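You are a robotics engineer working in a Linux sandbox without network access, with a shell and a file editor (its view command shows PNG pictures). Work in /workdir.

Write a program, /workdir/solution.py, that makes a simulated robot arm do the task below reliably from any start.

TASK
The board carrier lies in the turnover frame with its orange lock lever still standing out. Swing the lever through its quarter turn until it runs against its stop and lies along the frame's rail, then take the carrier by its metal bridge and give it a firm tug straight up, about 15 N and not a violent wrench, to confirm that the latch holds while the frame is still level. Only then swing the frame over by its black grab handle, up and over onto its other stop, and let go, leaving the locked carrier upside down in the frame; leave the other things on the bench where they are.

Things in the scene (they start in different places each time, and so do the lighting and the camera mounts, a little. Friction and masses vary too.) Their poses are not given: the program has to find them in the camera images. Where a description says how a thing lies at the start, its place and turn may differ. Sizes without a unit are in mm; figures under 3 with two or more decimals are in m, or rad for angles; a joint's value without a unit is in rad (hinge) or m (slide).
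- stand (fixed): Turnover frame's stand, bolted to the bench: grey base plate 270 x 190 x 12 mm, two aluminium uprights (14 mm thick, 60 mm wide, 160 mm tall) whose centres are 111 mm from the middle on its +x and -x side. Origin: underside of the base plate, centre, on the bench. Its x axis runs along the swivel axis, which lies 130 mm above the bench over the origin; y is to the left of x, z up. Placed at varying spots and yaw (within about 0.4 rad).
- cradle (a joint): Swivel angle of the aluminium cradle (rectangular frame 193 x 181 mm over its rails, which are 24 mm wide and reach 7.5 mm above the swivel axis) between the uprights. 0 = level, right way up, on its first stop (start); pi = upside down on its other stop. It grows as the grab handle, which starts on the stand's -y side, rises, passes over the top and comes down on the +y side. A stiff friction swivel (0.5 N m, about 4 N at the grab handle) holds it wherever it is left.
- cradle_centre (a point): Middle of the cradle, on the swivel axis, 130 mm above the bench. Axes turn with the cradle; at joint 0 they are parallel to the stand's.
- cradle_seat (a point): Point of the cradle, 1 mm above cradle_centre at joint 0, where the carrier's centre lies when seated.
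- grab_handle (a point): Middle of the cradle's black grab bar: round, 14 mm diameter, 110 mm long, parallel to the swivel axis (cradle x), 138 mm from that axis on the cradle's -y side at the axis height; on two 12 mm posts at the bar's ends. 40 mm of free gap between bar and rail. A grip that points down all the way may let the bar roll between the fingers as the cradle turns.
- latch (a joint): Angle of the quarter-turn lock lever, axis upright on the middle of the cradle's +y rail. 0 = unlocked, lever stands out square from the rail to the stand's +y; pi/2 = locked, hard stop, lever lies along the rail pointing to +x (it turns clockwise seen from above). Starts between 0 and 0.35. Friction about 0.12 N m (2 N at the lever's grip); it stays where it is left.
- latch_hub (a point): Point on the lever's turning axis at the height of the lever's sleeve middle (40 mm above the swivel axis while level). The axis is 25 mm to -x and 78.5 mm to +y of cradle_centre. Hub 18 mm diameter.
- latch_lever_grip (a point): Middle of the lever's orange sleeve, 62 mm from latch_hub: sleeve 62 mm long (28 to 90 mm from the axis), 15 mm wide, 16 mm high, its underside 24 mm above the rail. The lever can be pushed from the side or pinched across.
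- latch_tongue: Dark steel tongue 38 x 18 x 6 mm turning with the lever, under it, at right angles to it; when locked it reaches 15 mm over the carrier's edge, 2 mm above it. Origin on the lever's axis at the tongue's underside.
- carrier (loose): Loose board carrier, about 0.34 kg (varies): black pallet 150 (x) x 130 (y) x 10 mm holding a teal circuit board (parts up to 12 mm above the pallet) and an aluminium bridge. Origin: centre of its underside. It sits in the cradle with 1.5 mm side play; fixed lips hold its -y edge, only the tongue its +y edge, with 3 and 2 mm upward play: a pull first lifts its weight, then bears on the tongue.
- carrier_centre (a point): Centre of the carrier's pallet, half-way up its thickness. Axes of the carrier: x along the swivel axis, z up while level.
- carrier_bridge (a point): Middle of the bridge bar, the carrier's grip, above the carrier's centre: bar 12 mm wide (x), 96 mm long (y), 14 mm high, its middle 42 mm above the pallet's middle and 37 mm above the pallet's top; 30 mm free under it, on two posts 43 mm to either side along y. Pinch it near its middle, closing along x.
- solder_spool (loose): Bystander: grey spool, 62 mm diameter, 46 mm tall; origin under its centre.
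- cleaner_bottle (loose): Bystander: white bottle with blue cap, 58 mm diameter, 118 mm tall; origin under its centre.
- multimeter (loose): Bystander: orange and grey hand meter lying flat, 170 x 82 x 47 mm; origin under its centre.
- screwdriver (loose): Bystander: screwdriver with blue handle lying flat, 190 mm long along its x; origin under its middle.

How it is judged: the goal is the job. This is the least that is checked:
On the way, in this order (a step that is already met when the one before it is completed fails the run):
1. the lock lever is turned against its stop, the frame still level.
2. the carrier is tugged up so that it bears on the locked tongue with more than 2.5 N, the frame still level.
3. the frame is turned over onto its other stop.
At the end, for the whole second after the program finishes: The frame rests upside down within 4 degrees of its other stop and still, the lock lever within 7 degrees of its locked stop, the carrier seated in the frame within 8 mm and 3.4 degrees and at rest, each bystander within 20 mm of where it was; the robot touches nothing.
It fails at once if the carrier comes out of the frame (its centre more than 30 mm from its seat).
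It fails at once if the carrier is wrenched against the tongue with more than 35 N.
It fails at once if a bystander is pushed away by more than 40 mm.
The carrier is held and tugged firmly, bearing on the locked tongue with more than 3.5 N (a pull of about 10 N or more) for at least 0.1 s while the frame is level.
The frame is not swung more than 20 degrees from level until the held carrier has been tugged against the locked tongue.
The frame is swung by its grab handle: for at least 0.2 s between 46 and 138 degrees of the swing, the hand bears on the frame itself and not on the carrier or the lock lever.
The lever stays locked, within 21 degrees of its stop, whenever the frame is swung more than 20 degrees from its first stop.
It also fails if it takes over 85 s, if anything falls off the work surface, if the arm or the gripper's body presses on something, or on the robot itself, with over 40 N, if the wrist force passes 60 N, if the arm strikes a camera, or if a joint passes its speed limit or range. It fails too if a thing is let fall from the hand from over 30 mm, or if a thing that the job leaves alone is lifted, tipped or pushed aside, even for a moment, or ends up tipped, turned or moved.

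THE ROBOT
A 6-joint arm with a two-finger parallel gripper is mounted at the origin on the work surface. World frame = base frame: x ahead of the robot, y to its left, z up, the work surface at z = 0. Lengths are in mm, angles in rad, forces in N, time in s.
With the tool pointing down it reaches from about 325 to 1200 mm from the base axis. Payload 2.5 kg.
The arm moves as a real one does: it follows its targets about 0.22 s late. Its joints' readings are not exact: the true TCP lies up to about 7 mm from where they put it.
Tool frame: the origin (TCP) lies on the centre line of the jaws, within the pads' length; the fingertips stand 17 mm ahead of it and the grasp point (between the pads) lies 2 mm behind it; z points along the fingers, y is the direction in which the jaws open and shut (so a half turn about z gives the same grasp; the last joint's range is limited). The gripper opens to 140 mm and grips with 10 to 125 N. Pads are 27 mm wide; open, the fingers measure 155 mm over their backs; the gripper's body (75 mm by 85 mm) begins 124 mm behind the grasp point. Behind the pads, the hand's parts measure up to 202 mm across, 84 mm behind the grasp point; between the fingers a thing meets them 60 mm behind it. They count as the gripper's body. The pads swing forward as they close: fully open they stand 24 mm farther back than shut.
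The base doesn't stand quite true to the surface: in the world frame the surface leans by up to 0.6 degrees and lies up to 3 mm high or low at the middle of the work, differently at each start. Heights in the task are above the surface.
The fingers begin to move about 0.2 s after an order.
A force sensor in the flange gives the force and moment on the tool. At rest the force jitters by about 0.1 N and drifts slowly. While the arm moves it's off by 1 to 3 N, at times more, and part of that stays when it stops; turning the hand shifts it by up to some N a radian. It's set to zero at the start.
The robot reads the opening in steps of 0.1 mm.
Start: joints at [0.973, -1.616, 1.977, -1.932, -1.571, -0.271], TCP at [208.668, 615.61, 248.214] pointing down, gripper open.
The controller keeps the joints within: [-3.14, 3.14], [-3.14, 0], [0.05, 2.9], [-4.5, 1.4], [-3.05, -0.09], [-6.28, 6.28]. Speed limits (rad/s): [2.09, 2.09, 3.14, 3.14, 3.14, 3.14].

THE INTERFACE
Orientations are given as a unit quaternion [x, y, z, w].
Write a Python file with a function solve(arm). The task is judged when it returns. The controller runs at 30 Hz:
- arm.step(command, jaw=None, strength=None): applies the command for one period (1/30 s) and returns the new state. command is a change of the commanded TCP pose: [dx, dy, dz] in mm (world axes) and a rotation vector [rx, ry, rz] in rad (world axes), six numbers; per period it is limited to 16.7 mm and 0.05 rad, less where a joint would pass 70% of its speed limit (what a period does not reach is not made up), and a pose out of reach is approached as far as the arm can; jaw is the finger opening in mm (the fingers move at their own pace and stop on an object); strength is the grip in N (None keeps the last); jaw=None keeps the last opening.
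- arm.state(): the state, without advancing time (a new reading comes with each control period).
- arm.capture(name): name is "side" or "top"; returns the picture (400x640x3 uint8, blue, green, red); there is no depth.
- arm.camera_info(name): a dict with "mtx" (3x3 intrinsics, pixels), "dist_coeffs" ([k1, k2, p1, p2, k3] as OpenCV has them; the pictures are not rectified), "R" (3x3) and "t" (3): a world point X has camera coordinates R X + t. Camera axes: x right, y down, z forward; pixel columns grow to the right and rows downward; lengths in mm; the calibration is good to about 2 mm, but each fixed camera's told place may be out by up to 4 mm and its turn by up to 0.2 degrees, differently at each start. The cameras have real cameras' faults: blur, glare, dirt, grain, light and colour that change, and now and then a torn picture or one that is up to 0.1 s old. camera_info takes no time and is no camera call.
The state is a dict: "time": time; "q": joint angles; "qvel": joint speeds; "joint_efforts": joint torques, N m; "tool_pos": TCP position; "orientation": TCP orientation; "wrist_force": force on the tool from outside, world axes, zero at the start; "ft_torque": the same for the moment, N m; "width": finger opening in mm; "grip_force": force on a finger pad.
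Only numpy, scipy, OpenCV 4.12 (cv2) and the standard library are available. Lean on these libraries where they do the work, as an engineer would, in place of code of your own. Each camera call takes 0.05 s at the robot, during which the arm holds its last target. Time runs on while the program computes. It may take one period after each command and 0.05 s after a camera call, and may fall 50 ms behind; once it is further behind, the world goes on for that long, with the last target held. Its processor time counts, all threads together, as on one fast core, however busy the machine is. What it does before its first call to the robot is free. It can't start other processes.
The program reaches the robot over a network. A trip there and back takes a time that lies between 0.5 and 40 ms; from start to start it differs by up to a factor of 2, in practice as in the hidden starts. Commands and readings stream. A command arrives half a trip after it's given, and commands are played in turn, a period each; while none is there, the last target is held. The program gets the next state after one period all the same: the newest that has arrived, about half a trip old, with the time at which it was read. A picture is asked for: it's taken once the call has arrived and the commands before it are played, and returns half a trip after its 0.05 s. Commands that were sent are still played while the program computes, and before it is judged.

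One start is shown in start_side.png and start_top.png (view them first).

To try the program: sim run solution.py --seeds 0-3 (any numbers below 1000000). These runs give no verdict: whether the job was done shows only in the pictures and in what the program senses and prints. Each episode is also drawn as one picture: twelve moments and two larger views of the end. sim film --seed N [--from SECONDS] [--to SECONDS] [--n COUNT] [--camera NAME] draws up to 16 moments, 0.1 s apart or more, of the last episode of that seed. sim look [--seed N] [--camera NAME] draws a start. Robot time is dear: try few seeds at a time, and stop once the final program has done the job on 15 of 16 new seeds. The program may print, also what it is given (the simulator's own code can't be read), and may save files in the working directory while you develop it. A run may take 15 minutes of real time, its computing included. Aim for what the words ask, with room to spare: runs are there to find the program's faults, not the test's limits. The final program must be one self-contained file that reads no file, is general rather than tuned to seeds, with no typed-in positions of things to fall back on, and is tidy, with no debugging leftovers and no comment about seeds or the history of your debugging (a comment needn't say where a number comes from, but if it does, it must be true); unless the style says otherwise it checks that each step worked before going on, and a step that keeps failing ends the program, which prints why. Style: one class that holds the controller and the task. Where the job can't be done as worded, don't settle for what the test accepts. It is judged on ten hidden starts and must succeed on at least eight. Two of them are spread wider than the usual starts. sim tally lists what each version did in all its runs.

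View /workdir/start_side.png

View /workdir/start_top.png

```bash
cd /workdir; ls -la; sim --help; sim run --help; nproc; python3 -c "import cv2,scipy;print(cv2.__version__,scipy.__version__)"
```

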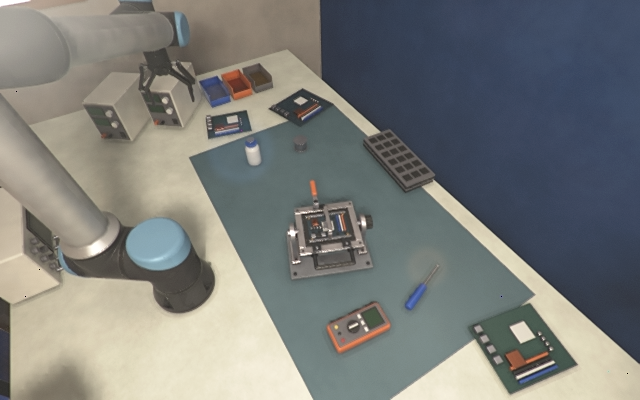

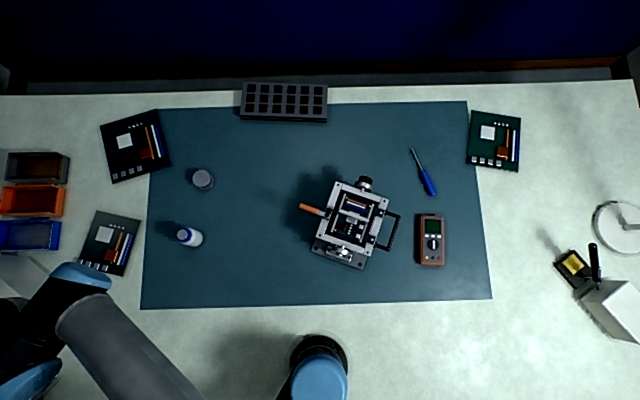

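```text
total 632
drwxr-xr-x  3 agent agent   4096 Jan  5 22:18 .
drwxr-xr-x 23 root  root    4096 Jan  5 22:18 ..
drwxr-xr-x  2 agent agent   4096 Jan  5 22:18 pics
-rw-r--r--  1 agent agent 317935 Jan  1  1970 start_side.png
-rw-r--r--  1 agent agent 311540 Jan  1  1970 start_top.png
usage: sim [-h] {run,look,film,tally} ...

positional arguments:
  {run,look,film,tally}

options:
  -h, --help            show this help message and exit
usage: sim run [-h] [--seeds SEEDS] [--film] program

positional arguments:
  program

options:
  -h, --help     show this help message and exit
  --seeds SEEDS
  --film
4
4.12.0 1.16.1
```

```bash
cd /workdir; mkdir -p data; cat > probe.py <<'E'
import numpy as np, cv2, pickle, os
def solve(arm):
    d={}
    for n in("top","side"):
        d[n]=dict(info=arm.camera_info(n),imgs=[arm.capture(n) for i in range(5)])
    d['s']=arm.state()
    k=int(abs(np.sum(d['top']['info']['t']))*1000)%100000
    pickle.dump(d,open(f'data/p{k}.pkl','wb'))
    print(k,d['top']['info'],d['side']['info'],d['s'])
E
sim run probe.py --seeds 0-5; ls data pics; sim look --help; sim film --help; sim tally
```

```text
seed 0: ran (1.82 s)
  peaks (forces smoothed over 0.04 s; joint_speed as a share of its limit): {'wrist_N': 0.02, 'joint_speed': 0.0}
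  printed:
    80465 {'mtx': array([[355.35555556,   0.        , 319.5       ],
           [  0.        , 355.35555556, 199.5       ],
           [  0.        ,   0.        ,   1.        ]]), 'dist_coeffs': array([-0.05,  0.06,  0.  ,  0.  ,  0.  ]), 'R': array([[-0.02332962, -0.99969846, -0.00766263],
           [-0.97575422,  0.02443797, -0.21750053],
           [ 0.2176222 ,  0.00240264, -0.97603012]]), 't': array([  -1.2933542 ,  530.29386362, 1151.46501101])} {'mtx': array([[360.09444444,   0.        , 323.37777778],
           [  0.        , 359.63888889, 199.73888889],
           [  0.        ,   0.        ,   1.        ]]), 'dist_coeffs': array([-0.0562 ,  0.06441,  0.0006 ,  0.00081, -0.02084]), 'R': array([[ 0.86380505, -0.50381649,  0.00312649],
           [-0.37413455, -0.64559379, -0.66575671],
           [ 0.33743766,  0.57391428, -0.74616233]]), 't': array([-454.63932647,  267.82895207, 1154.18486516])} {'time': 0.525, 'q': array([ 0.97301107, -1.61630442,  1.97740728, -1.93190809, -1.5708004 ,
           -0.27099365]), 'qvel': array([ 0.00054699, -0.00115033, -0.00011823,  0.00034547, -0.00051249,
           -0.00066697]), 'joint_efforts': array([-1.87912564e-02, -4.06963140e+01, -4.46897767e+01, -4.27553423e+00,
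            2.75383404e-03, -5.19892300e-02]), 'tool_pos': array([208.66043232, 615.61102933, 248.21259137]), 'orientation': array([8.12713385e-01, 5.82663671e-01, 4.87900204e-06, 3.82049555e-07]), 'wrist_force': array([-0.03491004, -0.02415754, -0.15275408]), 'ft_torque': array([-0.00532837,  0.00227908,  0.00669072]), 'grip_force': 0.0, 'width': 139.956}
seed 1: ran (1.82 s)
  peaks (forces smoothed over 0.04 s; joint_speed as a share of its limit): {'wrist_N': 0.05, 'joint_speed': 0.0}
  printed:
    23676 {'mtx': array([[355.35555556,   0.        , 319.5       ],
           [  0.        , 355.35555556, 199.5       ],
           [  0.        ,   0.        ,   1.        ]]), 'dist_coeffs': array([-0.05,  0.06,  0.  ,  0.  ,  0.  ]), 'R': array([[-0.03934152, -0.99919699, -0.00759061],
           [-0.9753392 ,  0.04005101, -0.21704691],
           [ 0.21717663, -0.00113554, -0.97613166]]), 't': array([  20.26765854,  529.26575014, 1174.14259397])} {'mtx': array([[360.09444444,   0.        , 323.37777778],
           [  0.        , 359.63888889, 199.73888889],
           [  0.        ,   0.        ,   1.        ]]), 'dist_coeffs': array([-0.0562 ,  0.06441,  0.0006 ,  0.00081, -0.02084]), 'R': array([[ 0.85014127, -0.52597538, -0.02469248],
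           [-0.41298904, -0.63696089, -0.65093846],
           [ 0.32664946,  0.56358737, -0.75872881]]), 't': array([-435.59956104,  291.65241972, 1160.92812447])} {'time': 0.525, 'q': array([ 0.97300298, -1.6163106 ,  1.97742351, -1.93190126, -1.57078646,
           -0.27099099]), 'qvel': array([-0.0004173 ,  0.00129086, -0.00245774,  0.00176027, -0.00104649,
            0.00063763]), 'joint_efforts': array([-4.09834371e-01, -3.98239334e+01, -4.48355301e+01, -4.25566801e+00,
            4.99286529e-02,  4.25044589e-02]), 'tool_pos': array([208.65492205, 615.60243823, 248.20502237]), 'orientation': array([ 8.12716517e-01,  5.82659303e-01, -5.44233461e-06, -3.26165264e-06]), 'wrist_force': array([ 0.17261957, -0.02109753, -0.10530491]), 'ft_torque': array([-0.00072086,  0.00051314, -0.00127335]), 'grip_force': 0.0, 'width': 139.956}
seed 2: ran (1.82 s)
  peaks (forces smoothed over 0.04 s; joint_speed as a share of its limit): {'wrist_N': 0.04, 'joint_speed': 0.0}
  printed:
    42981 {'mtx': array([[355.35555556,   0.        , 319.5       ],
           [  0.        , 355.35555556, 199.5       ],
           [  0.        ,   0.        ,   1.        ]]), 'dist_coeffs': array([-0.05,  0.06,  0.  ,  0.  ,  0.  ]), 'R': array([[-0.09953504, -0.9950262 , -0.00395547],
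           [-0.97002358,  0.09791809, -0.22241021],
           [ 0.2216913 , -0.01830071, -0.97494515]]), 't': array([  39.58145184,  530.93321397, 1172.46728479])} {'mtx': array([[360.09444444,   0.        , 323.37777778],
           [  0.        , 359.63888889, 199.73888889],
           [  0.        ,   0.        ,   1.        ]]), 'dist_coeffs': array([-0.0562 ,  0.06441,  0.0006 ,  0.00081, -0.02084]), 'R': array([[ 0.84980101, -0.52706791,  0.00613642],
           [-0.39794771, -0.64916544, -0.64824521],
           [ 0.3456528 ,  0.54843746, -0.76140692]]), 't': array([-459.19432412,  276.76064558, 1168.0469888 ])} {'time': 0.5167, 'q': array([ 0.9729973 , -1.61629897,  1.97739145, -1.93186891, -1.57081326,
           -0.27100593]), 'qvel': array([-0.00032165, -0.00057902,  0.00035693, -0.0001101 ,  0.00078436,
           -0.00119278]), 'joint_efforts': array([  0.15272466, -40.95133833, -44.58291359,  -4.17758553,
             0.08215876,   0.13777463]), 'tool_pos': array([208.67005161, 615.60198276, 248.21483368]), 'orientation': array([ 8.12713819e-01,  5.82663065e-01, -6.42812552e-06,  1.13694186e-05]), 'wrist_force': array([-0.05395779, -0.13982218, -0.09573792]), 'ft_torque': array([ 0.00151902, -0.00191064, -0.00299825]), 'grip_force': 0.0, 'width': 139.956}
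seed 3: ran (1.82 s)
  peaks (forces smoothed over 0.04 s; joint_speed as a share of its limit): {'wrist_N': 0.02, 'joint_speed': 0.0}
  printed:
    93336 {'mtx': array([[355.35555556,   0.        , 319.5       ],
           [  0.        , 355.35555556, 199.5       ],
           [  0.        ,   0.        ,   1.        ]]), 'dist_coeffs': array([-0.05,  0.06,  0.  ,  0.  ,  0.  ]), 'R': array([[ 0.0230116 , -0.99968884, -0.00962754],
           [-0.97934972, -0.02060652, -0.20112061],
           [ 0.20085964,  0.01405684, -0.97951917]]), 't': array([   3.14622402,  509.7059081 , 1180.48485165])} {'mtx': array([[360.09444444,   0.        , 323.37777778],
           [  0.        , 359.63888889, 199.73888889],
           [  0.        ,   0.        ,   1.        ]]), 'dist_coeffs': array([-0.0562 ,  0.06441,  0.0006 ,  0.00081, -0.02084]), 'R': array([[ 0.85273274, -0.5221225 ,  0.01532909],
           [-0.38196695, -0.64331037, -0.66351564],
           [ 0.35629781,  0.5599463 , -0.74800535]]), 't': array([-439.9666618 ,  266.99985592, 1135.54062479])} {'time': 0.525, 'q': array([ 0.97299504, -1.61630674,  1.97738634, -1.93188642, -1.57080517,
           -0.27100257]), 'qvel': array([ 1.01897066e-03, -7.41053391e-05,  8.57448003e-04, -6.88010914e-04,
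            9.29299043e-04, -4.19946169e-04]), 'joint_efforts': array([ 5.08420985e-01, -4.10200767e+01, -4.44954225e+01, -4.22667372e+00,
           -2.20391932e-02, -1.68736396e-02]), 'tool_pos': array([208.67380034, 615.60991549, 248.22513849]), 'orientation': array([8.12715456e-01, 5.82660782e-01, 6.44393991e-06, 2.34891411e-06]), 'wrist_force': array([-0.10037997, -0.10368835,  0.08171848]), 'ft_torque': array([-0.00040971, -0.00399055,  0.00088488]), 'grip_force': 0.0, 'width': 139.956}
seed 4: ran (1.82 s)
  peaks (forces smoothed over 0.04 s; joint_speed as a share of its limit): {'wrist_N': 0.03, 'joint_speed': 0.0}
  printed:
    70532 {'mtx': array([[355.35555556,   0.        , 319.5       ],
           [  0.        , 355.35555556, 199.5       ],
           [  0.        ,   0.        ,   1.        ]]), 'dist_coeffs': array([-0.05,  0.06,  0.  ,  0.  ,  0.  ]), 'R': array([[ 0.08566708, -0.99630831,  0.00555962],
           [-0.97169491, -0.08478116, -0.22050204],
           [ 0.22015937,  0.01348751, -0.97537067]]), 't': array([ -40.13631138,  530.97349263, 1179.69529903])} {'mtx': array([[360.09444444,   0.        , 323.37777778],
           [  0.        , 359.63888889, 199.73888889],
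           [  0.        ,   0.        ,   1.        ]]), 'dist_coeffs': array([-0.0562 ,  0.06441,  0.0006 ,  0.00081, -0.02084]), 'R': array([[ 0.88493857, -0.46569038, -0.00402448],
           [-0.35829728, -0.67529117, -0.64467425],
           [ 0.2975009 ,  0.57193907, -0.7644468 ]]), 't': array([-442.7178887 ,  251.19541564, 1199.82518533])} {'time': 0.5167, 'q': array([ 0.97299939, -1.61630443,  1.97739761, -1.9318967 , -1.57080994,
           -0.2710038 ]), 'qvel': array([-4.67481835e-04, -1.11932662e-03,  3.06266918e-05, -9.29041364e-04,
            1.64260630e-03,  4.60455627e-04]), 'joint_efforts': array([-2.71829117e-01, -3.98523587e+01, -4.48417100e+01, -4.39110157e+00,
            8.46621960e-03,  3.80933360e-02]), 'tool_pos': array([208.67109433, 615.60787039, 248.21755519]), 'orientation': array([8.12713829e-01, 5.82663052e-01, 5.71647875e-06, 5.15525414e-06]), 'wrist_force': array([-0.06997662,  0.01979855, -0.01982735]), 'ft_torque': array([ 0.00331843, -0.00163091,  0.00457821]), 'grip_force': 0.0, 'width': 139.956}
seed 5: ran (1.82 s)
  peaks (forces smoothed over 0.04 s; joint_speed as a share of its limit): {'wrist_N': 0.04, 'joint_speed': 0.0}
  printed:
    27617 {'mtx': array([[355.35555556,   0.        , 319.5       ],
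           [  0.        , 355.35555556, 199.5       ],
           [  0.        ,   0.        ,   1.        ]]), 'dist_coeffs': array([-0.05,  0.06,  0.  ,  0.  ,  0.  ]), 'R': array([[-0.10220393, -0.99469658, -0.01153578],
           [-0.97160601,  0.1023056 , -0.21334319],
           [ 0.21339192, -0.01059628, -0.97690921]]), 't': array([  42.50616712,  519.80400008, 1165.30741621])} {'mtx': array([[360.09444444,   0.        , 323.37777778],
           [  0.        , 359.63888889, 199.73888889],
           [  0.        ,   0.        ,   1.        ]]), 'dist_coeffs': array([-0.0562 ,  0.06441,  0.0006 ,  0.00081, -0.02084]), 'R': array([[ 0.84435554, -0.53530855, -0.02254959],
           [-0.41067774, -0.6195946 , -0.66891429],
           [ 0.34410393,  0.5740621 , -0.74299744]]), 't': array([-430.07608579,  300.53775967, 1160.84073655])} {'time': 0.525, 'q': array([ 0.97299595, -1.61631072,  1.9774093 , -1.93191127, -1.57080692,
           -0.27099781]), 'qvel': array([ 0.00021184,  0.00019774, -0.00281443,  0.00267332, -0.00161988,
            0.00041227]), 'joint_efforts': array([-1.52789188e-02, -4.09088840e+01, -4.45840026e+01, -4.15973540e+00,
            6.66766196e-02,  2.95374418e-02]), 'tool_pos': array([208.6713513 , 615.60625535, 248.21559909]), 'orientation': array([8.12716579e-01, 5.82659216e-01, 9.50733226e-06, 2.15934751e-06]), 'wrist_force': array([ 0.2922347 , -0.07044499, -0.21398438]), 'ft_torque': array([-0.00593165, -0.00383931, -0.00041303]), 'grip_force': 0.0, 'width': 139.956}
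6 run
data:
p23676.pkl
p27617.pkl
p42981.pkl
p70532.pkl
p80465.pkl
p93336.pkl

pics:
usage: sim look [-h] [--seed SEED] [--camera CAMERA]

options:
  -h, --help       show this help message and exit
  --seed SEED
  --camera CAMERA
usage: sim film [-h] [--seed SEED] [--from START] [--to STOP] [--n N]
                [--camera CAMERA]

options:
  -h, --help       show this help message and exit
  --seed SEED
  --from START
  --to STOP
  --n N
  --camera CAMERA
version 1, probe.py: 6 runs, on seeds 0-5; peak wrist force 0 N, highest fall 0 mm, largest shift of a thing to be left alone 0 mm
The program as it stands hasn't run.
```

```bash
cd /workdir; cat > v.py <<'E'
import pickle,glob,cv2,numpy as np
ks=[80465,23676,42981,93336,70532,27617]
for n in('top','side'):
    o=[]
    for k in ks:
        d=pickle.load(open(f'data/p{k}.pkl','rb'))
        im=np.median(d[n]['imgs'],0).astype(np.uint8)
        o.append(cv2.resize(im[140:300,230:430],None,fx=3,fy=3,interpolation=cv2.INTER_CUBIC))
    cv2.imwrite(n+'.png',np.vstack([np.hstack(o[:3]),np.hstack(o[3:])]))
E
python3 v.py; sim look --seed 0; ls pics
```

View /workdir/top.png

View /workdir/side.png

```text
picture: /workdir/pics/look_1.png
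look_1.png
```

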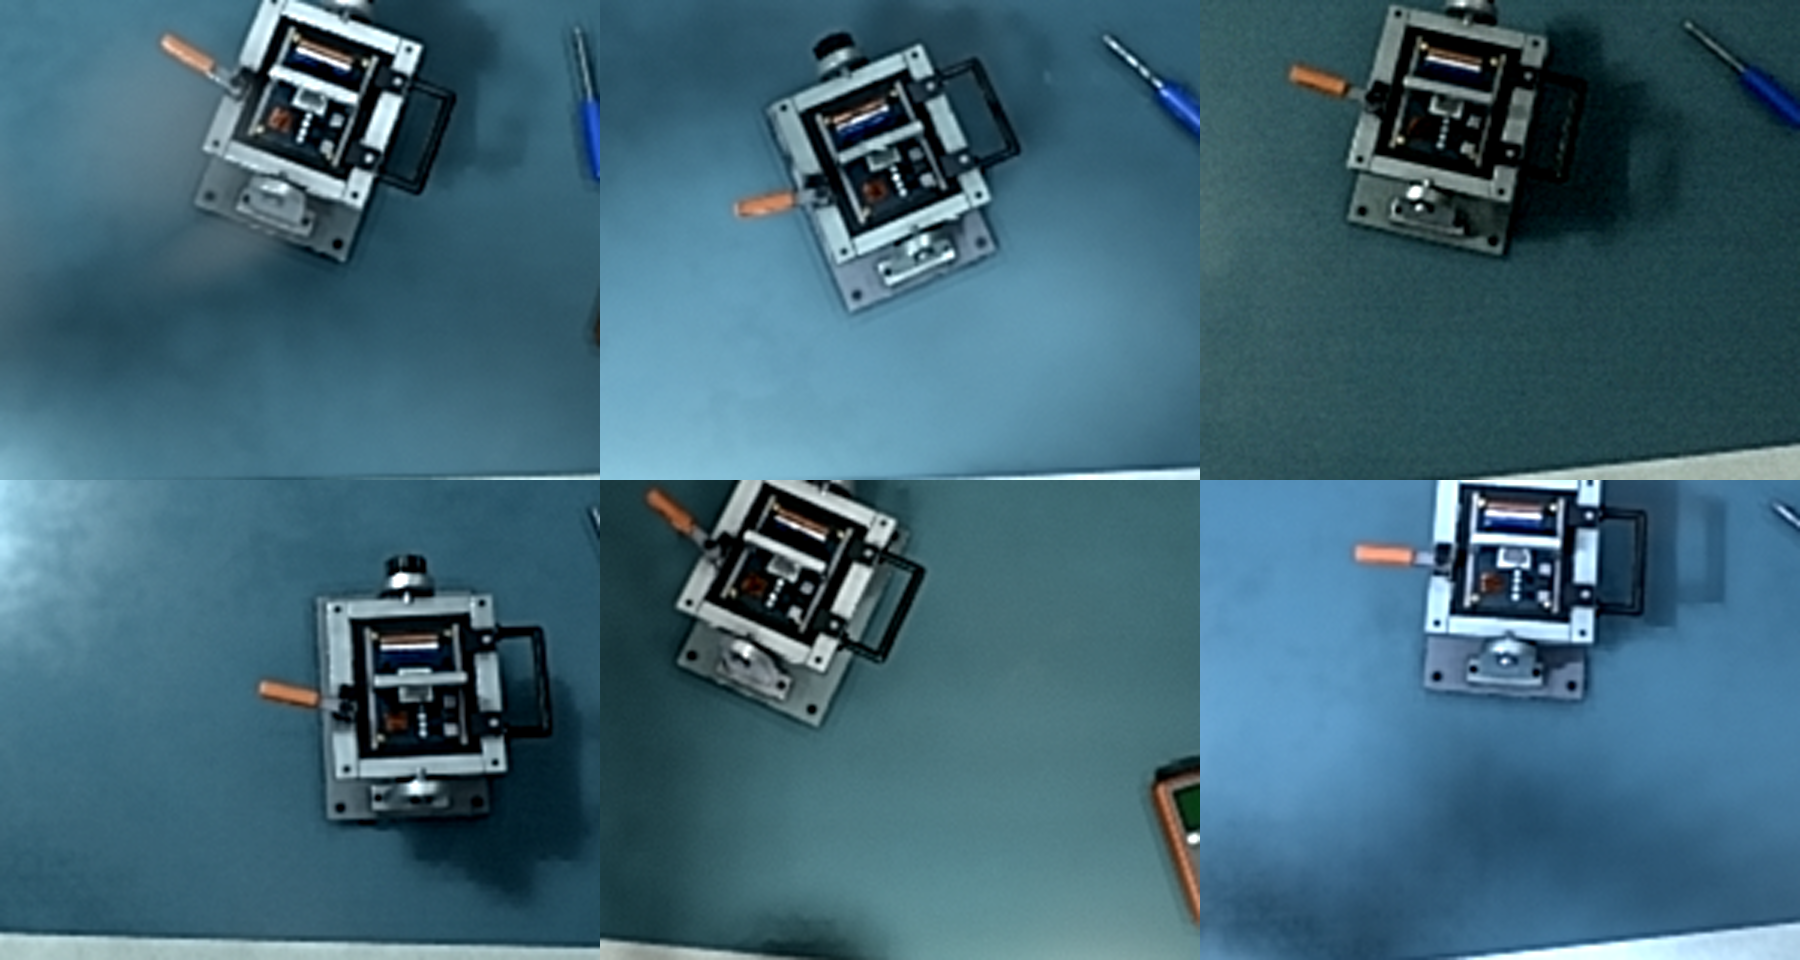

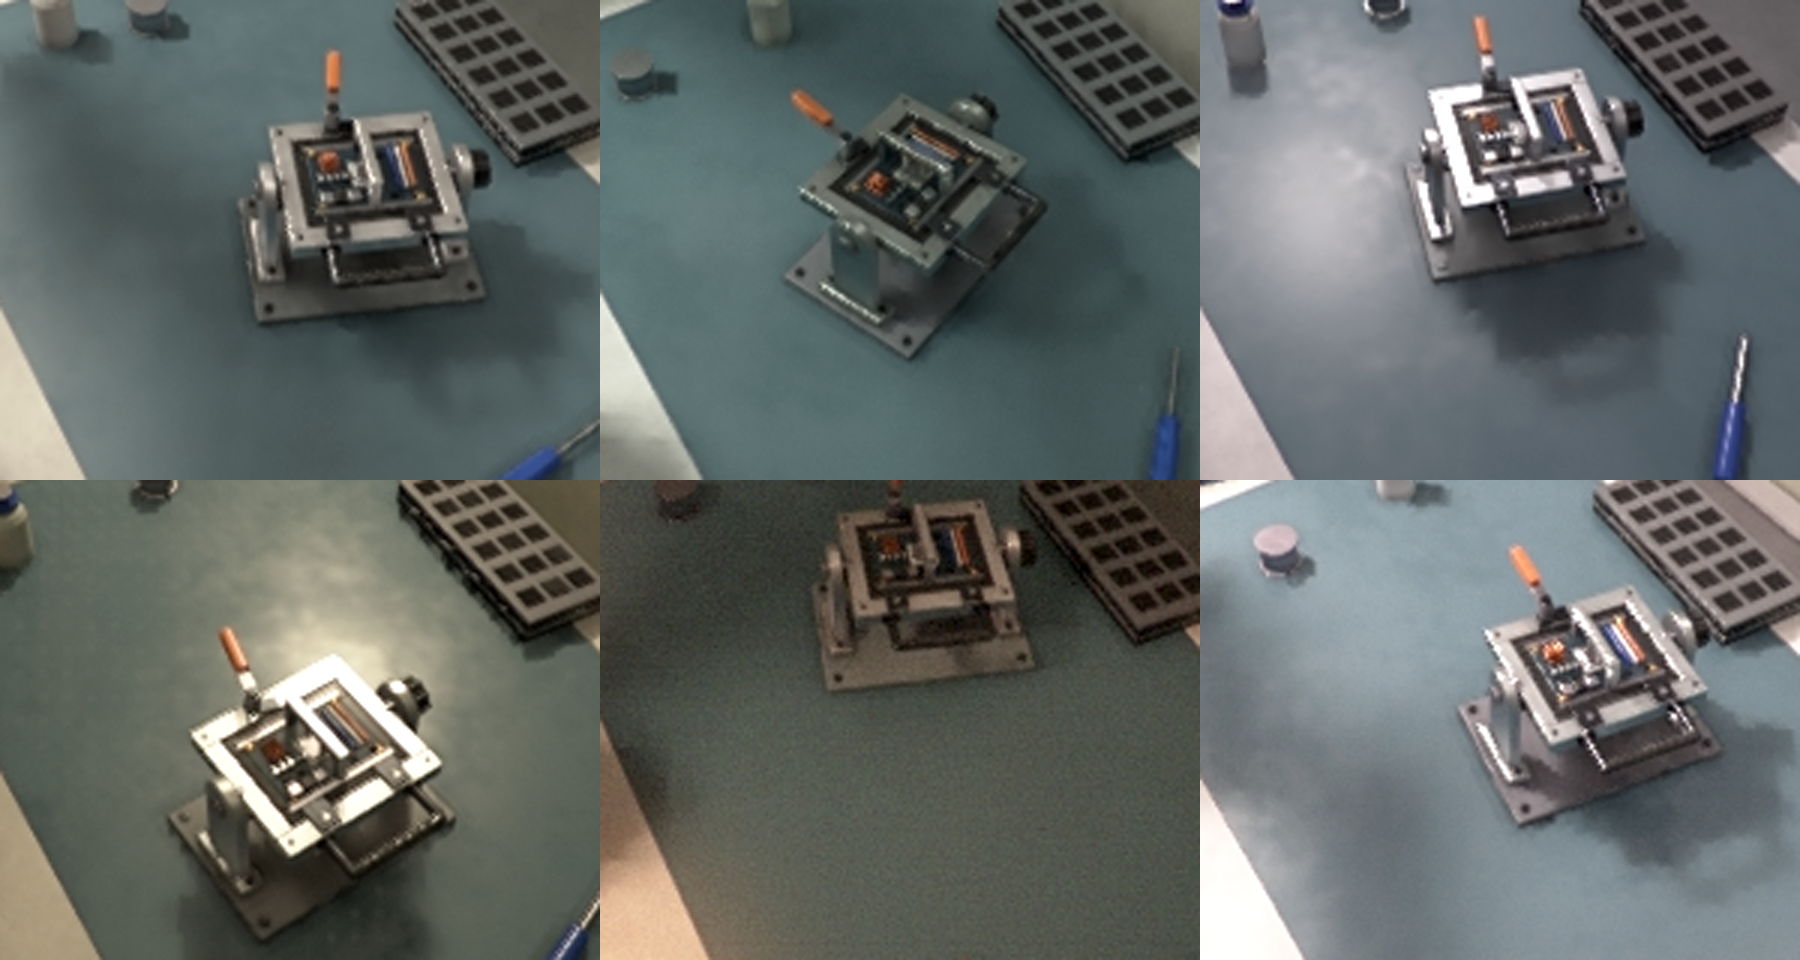

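```bash
cd /workdir; cat > vis.py <<'E'
import pickle,glob,cv2,numpy as np,time
from scipy.optimize import minimize
from scipy.ndimage import map_coordinates
def project(c,P):
    P=np.asarray(P,float); X=P@c['R'].T+c['t']; x=X[...,0]/X[...,2]; y=X[...,1]/X[...,2]
    k1,k2,p1,p2,k3=c['dist_coeffs']; r=x*x+y*y; f=1+r*(k1+r*(k2+r*k3))
    K=c['mtx']
    return np.stack([K[0,0]*(x*f+2*p1*x*y+p2*(r+2*x*x))+K[0,2],K[1,1]*(y*f+p1*(r+2*y*y)+2*p2*x*y)+K[1,2]],-1).astype(np.float32)
def rect(c,im,xs,ys,z,pose=(0,0,0)):
    X,Y=np.meshgrid(xs,ys,indexing='ij'); co,s=np.cos(pose[2]),np.sin(pose[2])
    P=np.stack([pose[0]+co*X-s*Y,pose[1]+s*X+co*Y,0*X+z],-1)
    return cv2.remap(im,project(c,P),None,cv2.INTER_CUBIC)
def tmpl(x,y):
    t=np.zeros_like(x); 
    t[(abs(x)<96.5)&(abs(y)<90.5)]=1
    t[(abs(x)<76.5)&(abs(y)<66.5)]=-1
    t[(abs(x)<60)&(abs(y)<50)]=-.3
    t[(abs(x)<55)&(abs(y+138)<7)]=-1
    return t.astype(np.float32)
def coarse(d):
    xs=np.arange(200,1100,4.);ys=np.arange(-550,550,4.)
    R={n:np.sqrt(rect(d[n]['info'],cv2.cvtColor(d[n]['im'],cv2.COLOR_BGR2GRAY),xs,ys,137.5).astype(np.float32)) for n in('top','side')}
    g=np.arange(-40,41)*4.;X,Y=np.meshgrid(g,g,indexing='ij');best=(-9,)
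    for a in np.arange(-.9,.91,.05):
        T=tmpl(np.cos(a)*X+np.sin(a)*Y,-np.sin(a)*X+np.cos(a)*Y)
        S=[cv2.matchTemplate(R[n],T,cv2.TM_CCOEFF_NORMED) for n in R]
        i,j=np.unravel_index(np.argmax(S[0]+S[1]),S[0].shape)
        best=max(best,(S[0][i,j]+S[1][i,j],xs[i+40],ys[j+40],a,S[0][i,j],S[1][i,j]))
    return best
if __name__=='__main__':
  o={'top':[],'side':[]}
  for k in [80465,23676,42981,93336,70532,27617]:
    d=pickle.load(open(f'data/p{k}.pkl','rb'))
    for n in o: d[n]['im']=np.median(d[n]['imgs'],0).astype(np.uint8)
    t=time.time();b=coarse(d);print(np.round(b,2),time.time()-t)
    g=np.arange(-180,180,.8)
    for n in o:
        im=rect(d[n]['info'],d[n]['im'],g,g,137.5,b[1:4])
        for hx,hy in((96.5,90.5),(76.5,66.5)):
            cv2.rectangle(im,(int((180-hy)/.8),int((180-hx)/.8)),(int((180+hy)/.8),int((180+hx)/.8)),(0,0,255))
        o[n].append(im)
  cv2.imwrite('r.png',np.vstack([np.hstack(o[n][:4]) for n in o]+[np.hstack(o['top'][4:]+o['side'][4:])]))
E
python3 vis.py
```

View /workdir/r.png

View /workdir/pics/look_1.png

```text
[ 9.8e-01  6.0e+02 -6.2e+01 -4.0e-01  5.5e-01  4.3e-01] 0.05854344367980957
[ 8.80e-01  5.44e+02 -1.40e+01  3.50e-01  5.80e-01  3.00e-01] 0.05645322799682617
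[ 9.30e-01  6.04e+02  2.00e+00 -3.50e-01  5.10e-01  4.20e-01] 0.05563092231750488
[ 9.30e-01  4.68e+02 -1.42e+02  5.00e-02  5.50e-01  3.80e-01] 0.055161476135253906
[ 1.11e+00  6.16e+02  1.06e+02 -3.50e-01  6.10e-01  4.90e-01] 0.0553128719329834
[ 9.4e-01  6.2e+02 -7.0e+01 -2.0e-01  5.5e-01  3.9e-01] 0.05529952049255371
```

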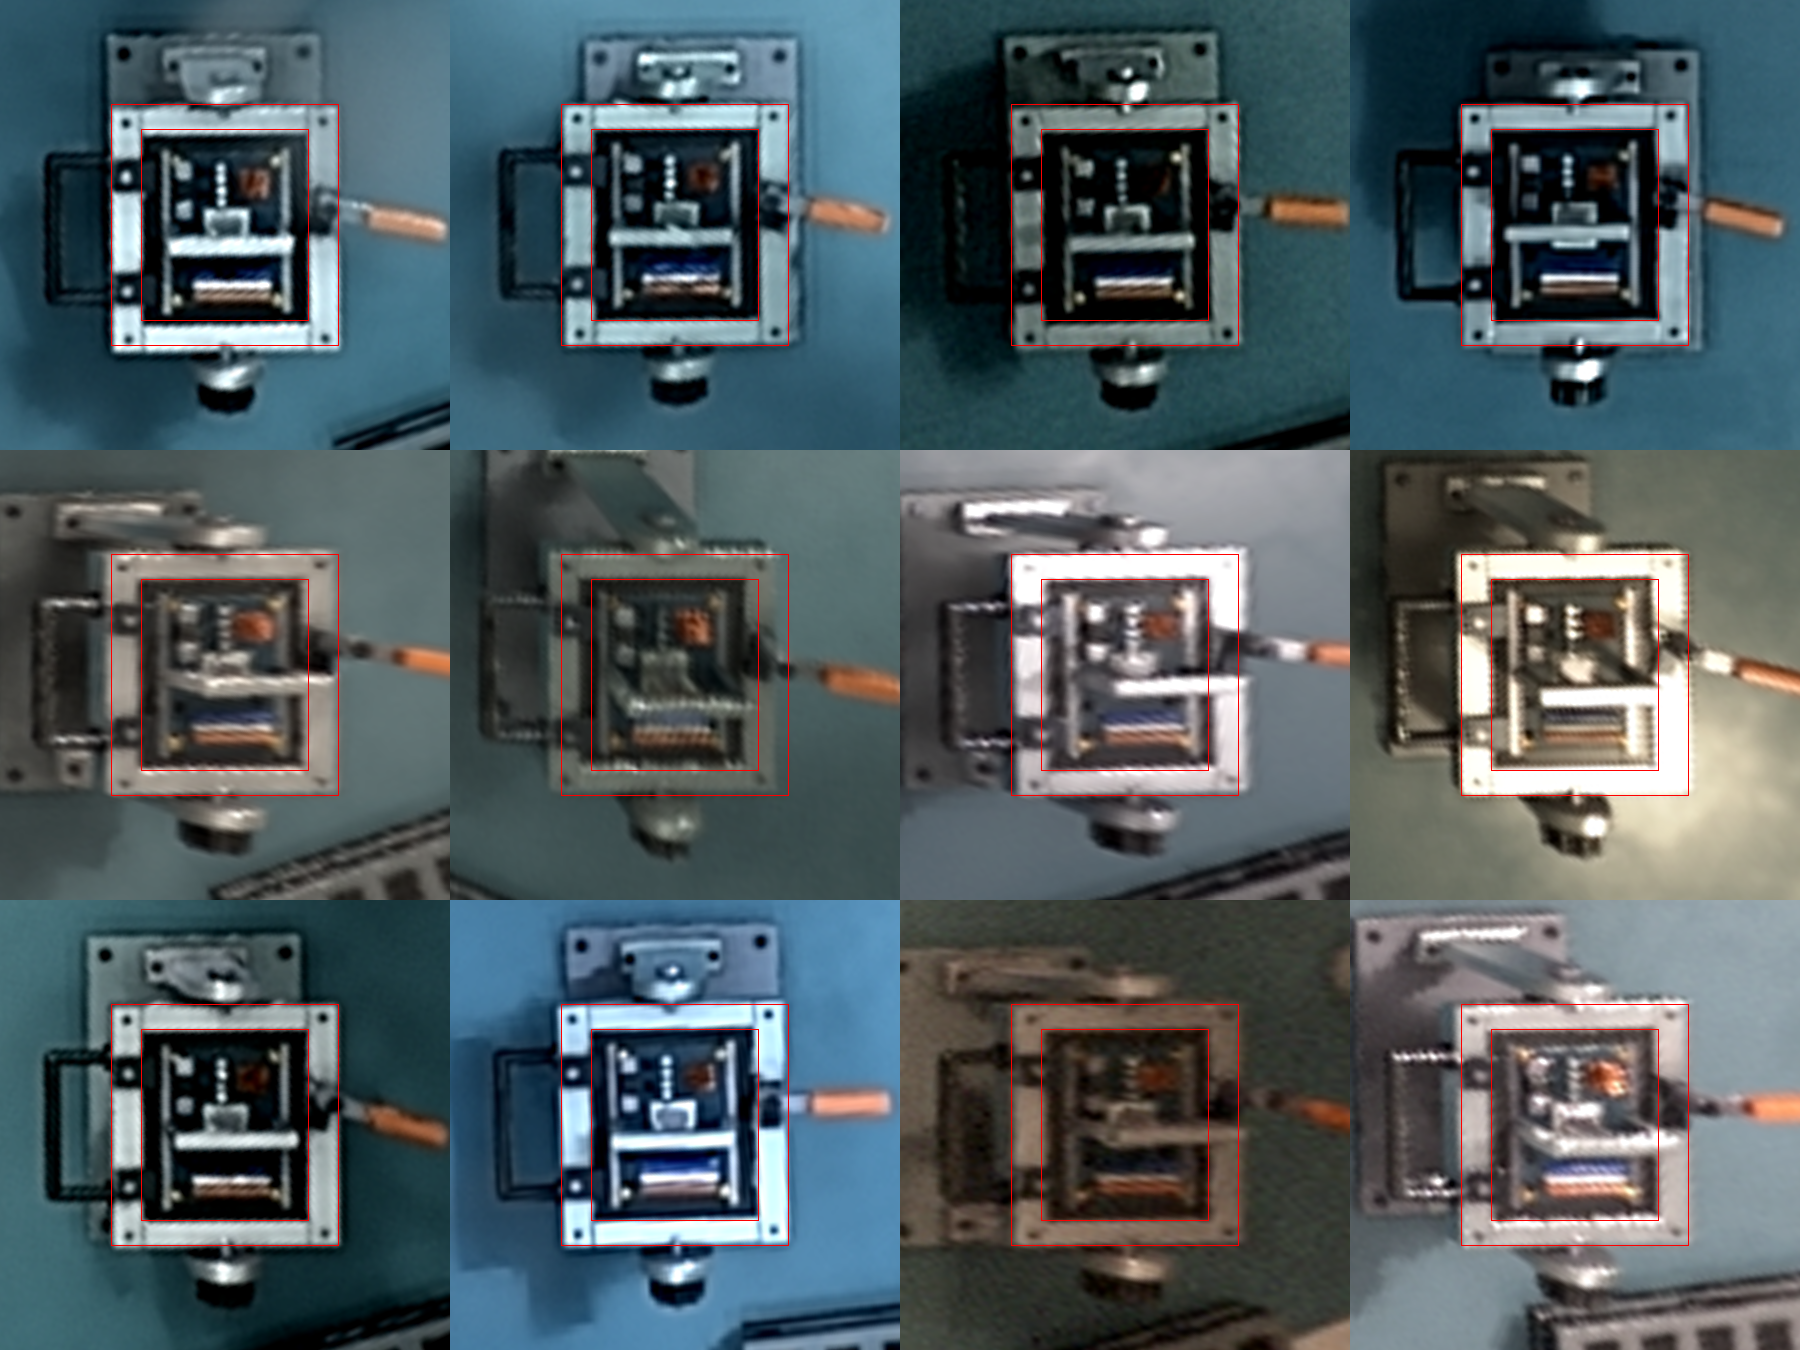

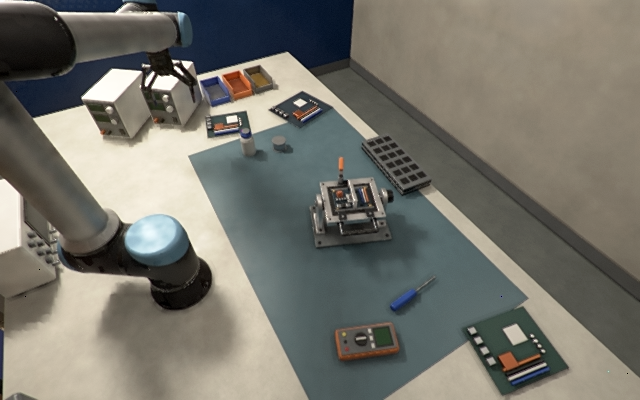

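```bash
cd /workdir; cat > solution.py <<'E'
"""Lock the carrier in the turnover frame, tug-test the latch and turn the frame over.

The cameras locate the stand, touch corrects that place, and the wrist force guards
every contact. Units are mm, rad, N and s. Places and forces are in the stand's frame
unless they are called world.
"""
import cv2
import numpy as np
from scipy.ndimage import map_coordinates
from scipy.optimize import minimize
from scipy.spatial.transform import Rotation

DT = 1 / 30
X, Y, Z = np.eye(3)
CAMERAS = ("top", "side")

AXIS_Z = 130.0
RAIL_Z = AXIS_Z + 7.5
RAIL_OUTER = (96.5, 90.5)
RAIL_INNER = (76.5, 66.5)
HANDLE_RADIUS = 138.0
HANDLE_WIDTH = 14.0
HUB = np.array([-25.0, 78.5, AXIS_Z + 40])
LEVER_RADIUS = 62.0
LEVER_WIDTH = 15.0
BRIDGE_TOP = AXIS_Z + 50
BRIDGE_WIDTH = 12.0

TIP = 17.0                # fingertips ahead of the TCP
FINGER = 7.5              # thickness of a finger
TRAVEL_Z = 235.0          # TCP height at which the fingers clear the level frame
FORCE_LIMIT = 30.0


class StepFailed(Exception):
    """A step of the job did not work; the message says why."""


def yaw_matrix(yaw):
    return Rotation.from_euler("z", yaw).as_matrix()


def to_world(pose, points):
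    """World coordinates of points of a stand whose pose is (x, y, yaw)."""
    return points @ yaw_matrix(pose[2]).T + [pose[0], pose[1], 0]


def grid(xs, ys, z):
    x, y = np.meshgrid(xs, ys, indexing="ij")
    return np.stack([x, y, np.full(x.shape, z)], axis=-1)


def lever_axes(angle):
    """Directions along the lever and of its locking motion."""
    s, c = np.sin(angle), np.cos(angle)
    return np.array([s, c, 0]), np.array([c, -s, 0])


def cradle_template(points):
    """Brightness of the level cradle from above: light rails, dark carrier and handle."""
    x, y = np.abs(points[..., 0]), points[..., 1]
    shade = np.zeros(x.shape, np.float32)
    shade[(x < RAIL_OUTER[0]) & (abs(y) < RAIL_OUTER[1])] = 1
    shade[(x < RAIL_INNER[0]) & (abs(y) < RAIL_INNER[1])] = -1
    shade[(x < 60) & (abs(y) < 50)] = -0.3
    shade[(x < 55) & (abs(y + HANDLE_RADIUS) < HANDLE_WIDTH / 2)] = -1
    return shade


def rail_edges():
    """Points on the edges of the rails' top, and their normals into the rail."""
    points, normals = [], []
    for (half_x, half_y), sign in ((RAIL_OUTER, -1), (RAIL_INNER, 1)):
        for side in (-1, 1):
            for u in np.linspace(-0.93, 0.93, 50):
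                points += [[side * half_x, u * half_y, RAIL_Z], [u * half_x, side * half_y, RAIL_Z]]
                normals += [sign * side * X, sign * side * Y]
    return np.array(points), np.array(normals)


def sample(camera, image, world):
    """Values of a one-channel image at world points."""
    seen = world @ np.asarray(camera["R"]).T + camera["t"]
    pixels, _ = cv2.projectPoints(seen.reshape(-1, 3), np.zeros(3), np.zeros(3),
                                  camera["mtx"], camera["dist_coeffs"])
    values = map_coordinates(image, pixels[:, 0, ::-1].T, order=1, mode="nearest")
    return values.reshape(world.shape[:-1])


def brightness(image):
    return np.sqrt(cv2.cvtColor(image, cv2.COLOR_BGR2GRAY))


def orangeness(image):
    blue, green, red = cv2.split(image)
    return (red - np.maximum(blue, green)) / (red + 20)


class Turnover:
    """The controller and the task."""

    def __init__(self, arm):
        self.arm = arm
        self.cameras = {name: arm.camera_info(name) for name in CAMERAS}
        self.state = arm.state()
        self.origin = np.zeros(3)     # the stand's place and axes in the world
        self.axes = np.eye(3)
        self.target = None            # commanded TCP position
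        self.heading = None           # commanded direction of the jaws, about z
        self.bias = np.zeros(3)       # world force read with nothing touched

    # Vision

    def look(self, shots=3):
        """Median picture of each camera, which drops grain and torn pictures."""
        return {name: np.median([self.arm.capture(name) for _ in range(shots)], axis=0)
                .astype(np.float32) for name in CAMERAS}

    def search_frame(self, greys):
        """Score and rough pose of the cradle's best match in the plane of its rails."""
        cell, half = 5.0, 32
        plane = grid(np.arange(150, 1050, cell), np.arange(-550, 550, cell), RAIL_Z)
        views = [sample(self.cameras[name], greys[name], plane) for name in CAMERAS]
        span = cell * np.arange(-half, half + 1)
        patch = grid(span, span, 0.0)
        matches = []
        for yaw in np.linspace(-0.9, 0.9, 37):
            template = cradle_template(patch @ yaw_matrix(yaw))
            scores = np.mean([cv2.matchTemplate(view, template, cv2.TM_CCOEFF_NORMED)
                              for view in views], axis=0)
            _, score, _, (column, row) = cv2.minMaxLoc(scores)
            matches.append((score, *plane[row + half, column + half, :2], yaw))
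        score, *pose = max(matches)
        return score, np.array(pose)

    def fit_frame(self, name, grey, pose):
        """Refine a pose for the strongest contrast across the rails' edges."""
        points, normals = rail_edges()
        pairs = np.array([points + 3 * normals, points - 3 * normals])

        def cost(candidate):
            rail, beside = sample(self.cameras[name], grey, to_world(candidate, pairs))
            return -np.mean(np.tanh((rail - beside) / 8))

        simplex = pose + np.vstack([np.zeros(3), np.diag([3, 3, 0.03])])
        return minimize(cost, pose, method="Nelder-Mead",
                        options={"initial_simplex": simplex, "xatol": 0.02}).x

    def find_lever(self, images):
        """Angle at which the lever's orange sleeve is seen, or None."""
        angles = np.arange(-0.2, 1.8, 0.01)
        sleeve = grid([-14, -4, 0, 4, 14], np.linspace(38, 82, 12), 3.0)
        points = to_world(self.seen_pose, np.array([HUB + sleeve @ yaw_matrix(a) for a in angles]))
        score = np.zeros(len(angles))
        for name in CAMERAS:
            across = sample(self.cameras[name], orangeness(images[name]), points).clip(0).mean(axis=2)
            score += across[:, 1:4].mean(axis=1) - across[:, [0, 4]].mean(axis=1)
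        return angles[score.argmax()] if score.max() > 0.1 else None

    def locate(self):
        """Find the stand; return the lever's angle."""
        images = self.look(5)
        greys = {name: brightness(images[name]) for name in CAMERAS}
        score, rough = self.search_frame(greys)
        if score < 0.25:
            raise StepFailed("the frame is not seen")
        top, side = (self.fit_frame(name, greys[name], rough) for name in CAMERAS)
        self.seen_pose = top
        lever = self.find_lever(images)
        print(score, top, side - top, lever)
        if lever is None:
            raise StepFailed("no lever is seen on the frame")
        self.origin = to_world(top, np.zeros(3))
        self.axes = yaw_matrix(top[2])
        self.adopt_pose()
        return lever

    # Motion

    @property
    def position(self):
        return (self.state["tool_pos"] - self.origin) @ self.axes

    @property
    def force(self):
        return (self.state["wrist_force"] - self.bias) @ self.axes

    def adopt_pose(self):
        """Take the pose of the resting, unloaded hand as the commanded one."""
        jaws = Rotation.from_quat(self.state["orientation"]).apply(Y) @ self.axes
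        self.target, self.heading = self.position, np.arctan2(jaws[1], jaws[0])

    def shift_stand(self, offset):
        """Correct the stand's place without moving the hand."""
        self.origin = self.origin + self.axes @ offset
        self.target = self.target - offset

    def step(self, target, heading=None, jaw=None, strength=None):
        heading = self.heading if heading is None else heading
        command = [*(self.axes @ (target - self.target)), 0, 0, heading - self.heading]
        self.state = self.arm.step(command, jaw=jaw, strength=strength)
        self.target, self.heading = np.array(target, float), heading

    def hold(self, seconds):
        """Stay in place; return the mean force."""
        forces = []
        for _ in range(round(seconds / DT)):
            self.step(self.target)
            forces.append(self.force)
        return np.mean(forces, axis=0)

    def tare(self):
        self.hold(0.4)
        self.bias = self.bias + self.axes @ self.hold(0.2)

    def move(self, goal, heading=None, speed=200.0, jaw=None):
        """Smooth straight move through free space."""
        start, facing = self.target, self.heading
        turn = 0 if heading is None else heading - facing
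        seconds = max(np.linalg.norm(goal - start) / speed, abs(turn) / 0.9, 0.5)
        for u in np.linspace(0, 1, int(seconds / DT) + 2)[1:]:
            share = u * u * (3 - 2 * u)
            self.step(start + share * (goal - start), facing + share * turn, jaw)

    # The job

    def push_pose(self, angle):
        """Place and heading of the shut fingers when they lie against the lever."""
        along, ahead = lever_axes(angle)
        return HUB + LEVER_RADIUS * along - (LEVER_WIDTH / 2 + FINGER) * ahead + 2 * Z, -angle

    def lock_lever(self, lever):
        angle = lever - 0.3
        place, heading = self.push_pose(angle)
        self.move(np.append(place[:2], TRAVEL_Z), heading, speed=250, jaw=0)
        self.move(place, speed=80)
        self.tare()
        while angle < 1.25:
            angle += 0.6 * DT
            self.step(*self.push_pose(angle))
        while -self.force @ lever_axes(angle)[1] < 7 and angle < 1.9:
            angle += 0.08 * DT
            self.step(*self.push_pose(angle))
        print("stop", self.state["time"], angle, self.position, self.hold(0.6), self.force)
        self.move(self.target + 12 * Y)
        self.move(np.append(self.target[:2], TRAVEL_Z))
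        self.hold(0.3)
        print("lever", self.find_lever(self.look()))

    def run(self):
        self.lock_lever(self.locate())
        self.move(TRAVEL_Z * Z, -np.pi / 2)
        self.move((BRIDGE_TOP + TIP + 12) * Z)
        self.tare()
        while self.force[2] < 2 and self.target[2] > BRIDGE_TOP:
            self.step(self.target - 4 * DT * Z)
        print("touch", self.state["time"], self.position)
        self.shift_stand((self.position[2] - BRIDGE_TOP - TIP) * Z)
        self.hold(0.6)
        self.move(TRAVEL_Z * Z)
        self.move(TRAVEL_Z * Z, 0, jaw=44)
        self.move(175 * Z, speed=60)
        self.tare()
        for w in np.arange(44, 0, -0.4):
            self.step(self.target + X * np.clip(self.force[0] * 0.7, -8, 8) * DT, jaw=w, strength=40)
        self.hold(0.5)
        print("pinch", self.state["time"], self.position, self.force, self.state["width"])
        while self.force[2] > -12 and self.target[2] < 185:
            self.step(self.target + 1.5 * DT * Z)
        self.hold(0.8)
        self.move(np.append(self.target[:2], 175))
        self.hold(0.5)
        self.move(self.target, jaw=44)
        self.hold(0.3)
        self.move(np.append(self.target[:2], TRAVEL_Z))
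        self.move(np.array([0, -138, TRAVEL_Z]), -np.pi / 2)
        self.move(np.array([0, -138, 122]), speed=60)
        self.tare()
        for w in np.arange(44, 0, -0.4):
            self.step(self.target + Y * np.clip(self.force[1] * 0.7, -8, 8) * DT, jaw=w, strength=15)
        self.hold(0.5)
        print("pinch", self.state["time"], self.position, self.force, self.state["width"])


def solve(arm):
    Turnover(arm).run()
E
cat > wrap.txt <<'E'

import pickle
class Dev(Turnover):
    def __init__(s,arm):
        super().__init__(arm); s.log=[]; s.ims=[]
    def step(s,*a,**k):
        try: super().step(*a,**k)
        finally: s.log.append([s.state['time'],*s.target,*s.position,*s.force,s.state['width'],s.state['grip_force'],*(s.state['ft_torque']@s.axes)])
    def look(s,*a):
        r=super().look(*a); s.ims.append({n:r[n].astype(np.uint8) for n in r}); return r
def solve(arm):
    np.set_printoptions(precision=3,suppress=True)
    d=Dev(arm)
    try: d.run()
    finally:
        k=int(abs(np.sum(d.cameras['top']['t']))*1000)%100000
        print('log',k)
        pickle.dump(dict(log=np.array(d.log),ims=d.ims,cams=d.cameras,pose=d.seen_pose),open(f'data/l{k}.pkl','wb'))
E
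cat > plot.py <<'E'
import sys,pickle,numpy as np,cv2
L=pickle.load(open(f'data/l{sys.argv[1]}.pkl','rb'))['log']
if len(sys.argv)>2: L=L[(L[:,0]>float(sys.argv[2]))&(L[:,0]<float(sys.argv[3]))]
t=L[:,0];W,H=1600,300;o=[]
for name,D in(('force',L[:,7:10]),('pos',L[:,4:7]),('tgt-pos',(L[:,1:4]-L[:,4:7]).clip(-5,5)),('width,grip',L[:,10:12].clip(0,60))):
    im=np.full((H,W,3),255,np.uint8);lo,hi=D.min(),D.max()+1e-6
    fx=lambda t:50+(t-L[0,0])/(L[-1,0]-L[0,0])*(W-60);fy=lambda v:H-20-(v-lo)/(hi-lo)*(H-40)
    for v in list(np.linspace(lo,hi,6))+[0]:
        cv2.line(im,(50,int(fy(v))),(W,int(fy(v))),(220,)*3);cv2.putText(im,f'{v:.1f}',(0,int(fy(v))),0,.4,(0,0,0))
    for v in range(int(t[0])+1,int(t[-1])+1):
        cv2.line(im,(int(fx(v)),0),(int(fx(v)),H),(235,)*3);cv2.putText(im,str(v),(int(fx(v)),H-4),0,.35,(0,0,0))
    for i in range(D.shape[1]): cv2.polylines(im,[np.c_[fx(t),fy(D[:,i])].astype(np.int32)],False,[(0,0,255),(0,150,0),(255,0,0)][i])
    cv2.putText(im,name,(60,14),0,.5,(0,0,0));o.append(im)
cv2.imwrite('plot.png',np.vstack(o))
E
cat > tv.py <<'E'
import pickle,glob,time,numpy as np,solution as S
np.set_printoptions(precision=3,suppress=True)
class A:
    def __init__(s,d): s.d=d;s.i=0
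    def camera_info(s,n): return s.d[n]['info']
    def state(s): return s.d['s']
    def capture(s,n): s.i+=1; return s.d[n]['imgs'][s.i%5]
for f in sorted(glob.glob('data/p*')):
    t=time.process_time();S.Turnover(A(pickle.load(open(f,'rb')))).locate();print(f,time.process_time()-t)
E
python3 tv.py
```

```text
0.4412453770637512 [543.141 -13.247   0.359] [  1.319 -12.433  -0.005] 0.18000000000000033
data/p23676.pkl 0.14977206399999998
0.4768097698688507 [618.584 -71.877  -0.175] [-0.496 -0.801  0.005] 0.020000000000000184
data/p27617.pkl 0.14100795500000007
0.4715496301651001 [605.36    1.717  -0.33 ] [-2.31   3.267  0.009] 0.05000000000000021
data/p42981.pkl 0.1396630929999998
0.5509815216064453 [616.618 105.318  -0.342] [-0.95   2.138  0.008] 0.2700000000000004
data/p70532.pkl 0.1313476
0.4883155822753906 [602.967 -64.028  -0.389] [-7.051 -1.481 -0.   ] 0.13000000000000028
data/p80465.pkl 0.15348486500000003
0.44868791103363037 [ 467.733 -142.958    0.063] [-1.932 -2.101  0.001] 0.21000000000000035
data/p93336.pkl 0.14927295500000004
```

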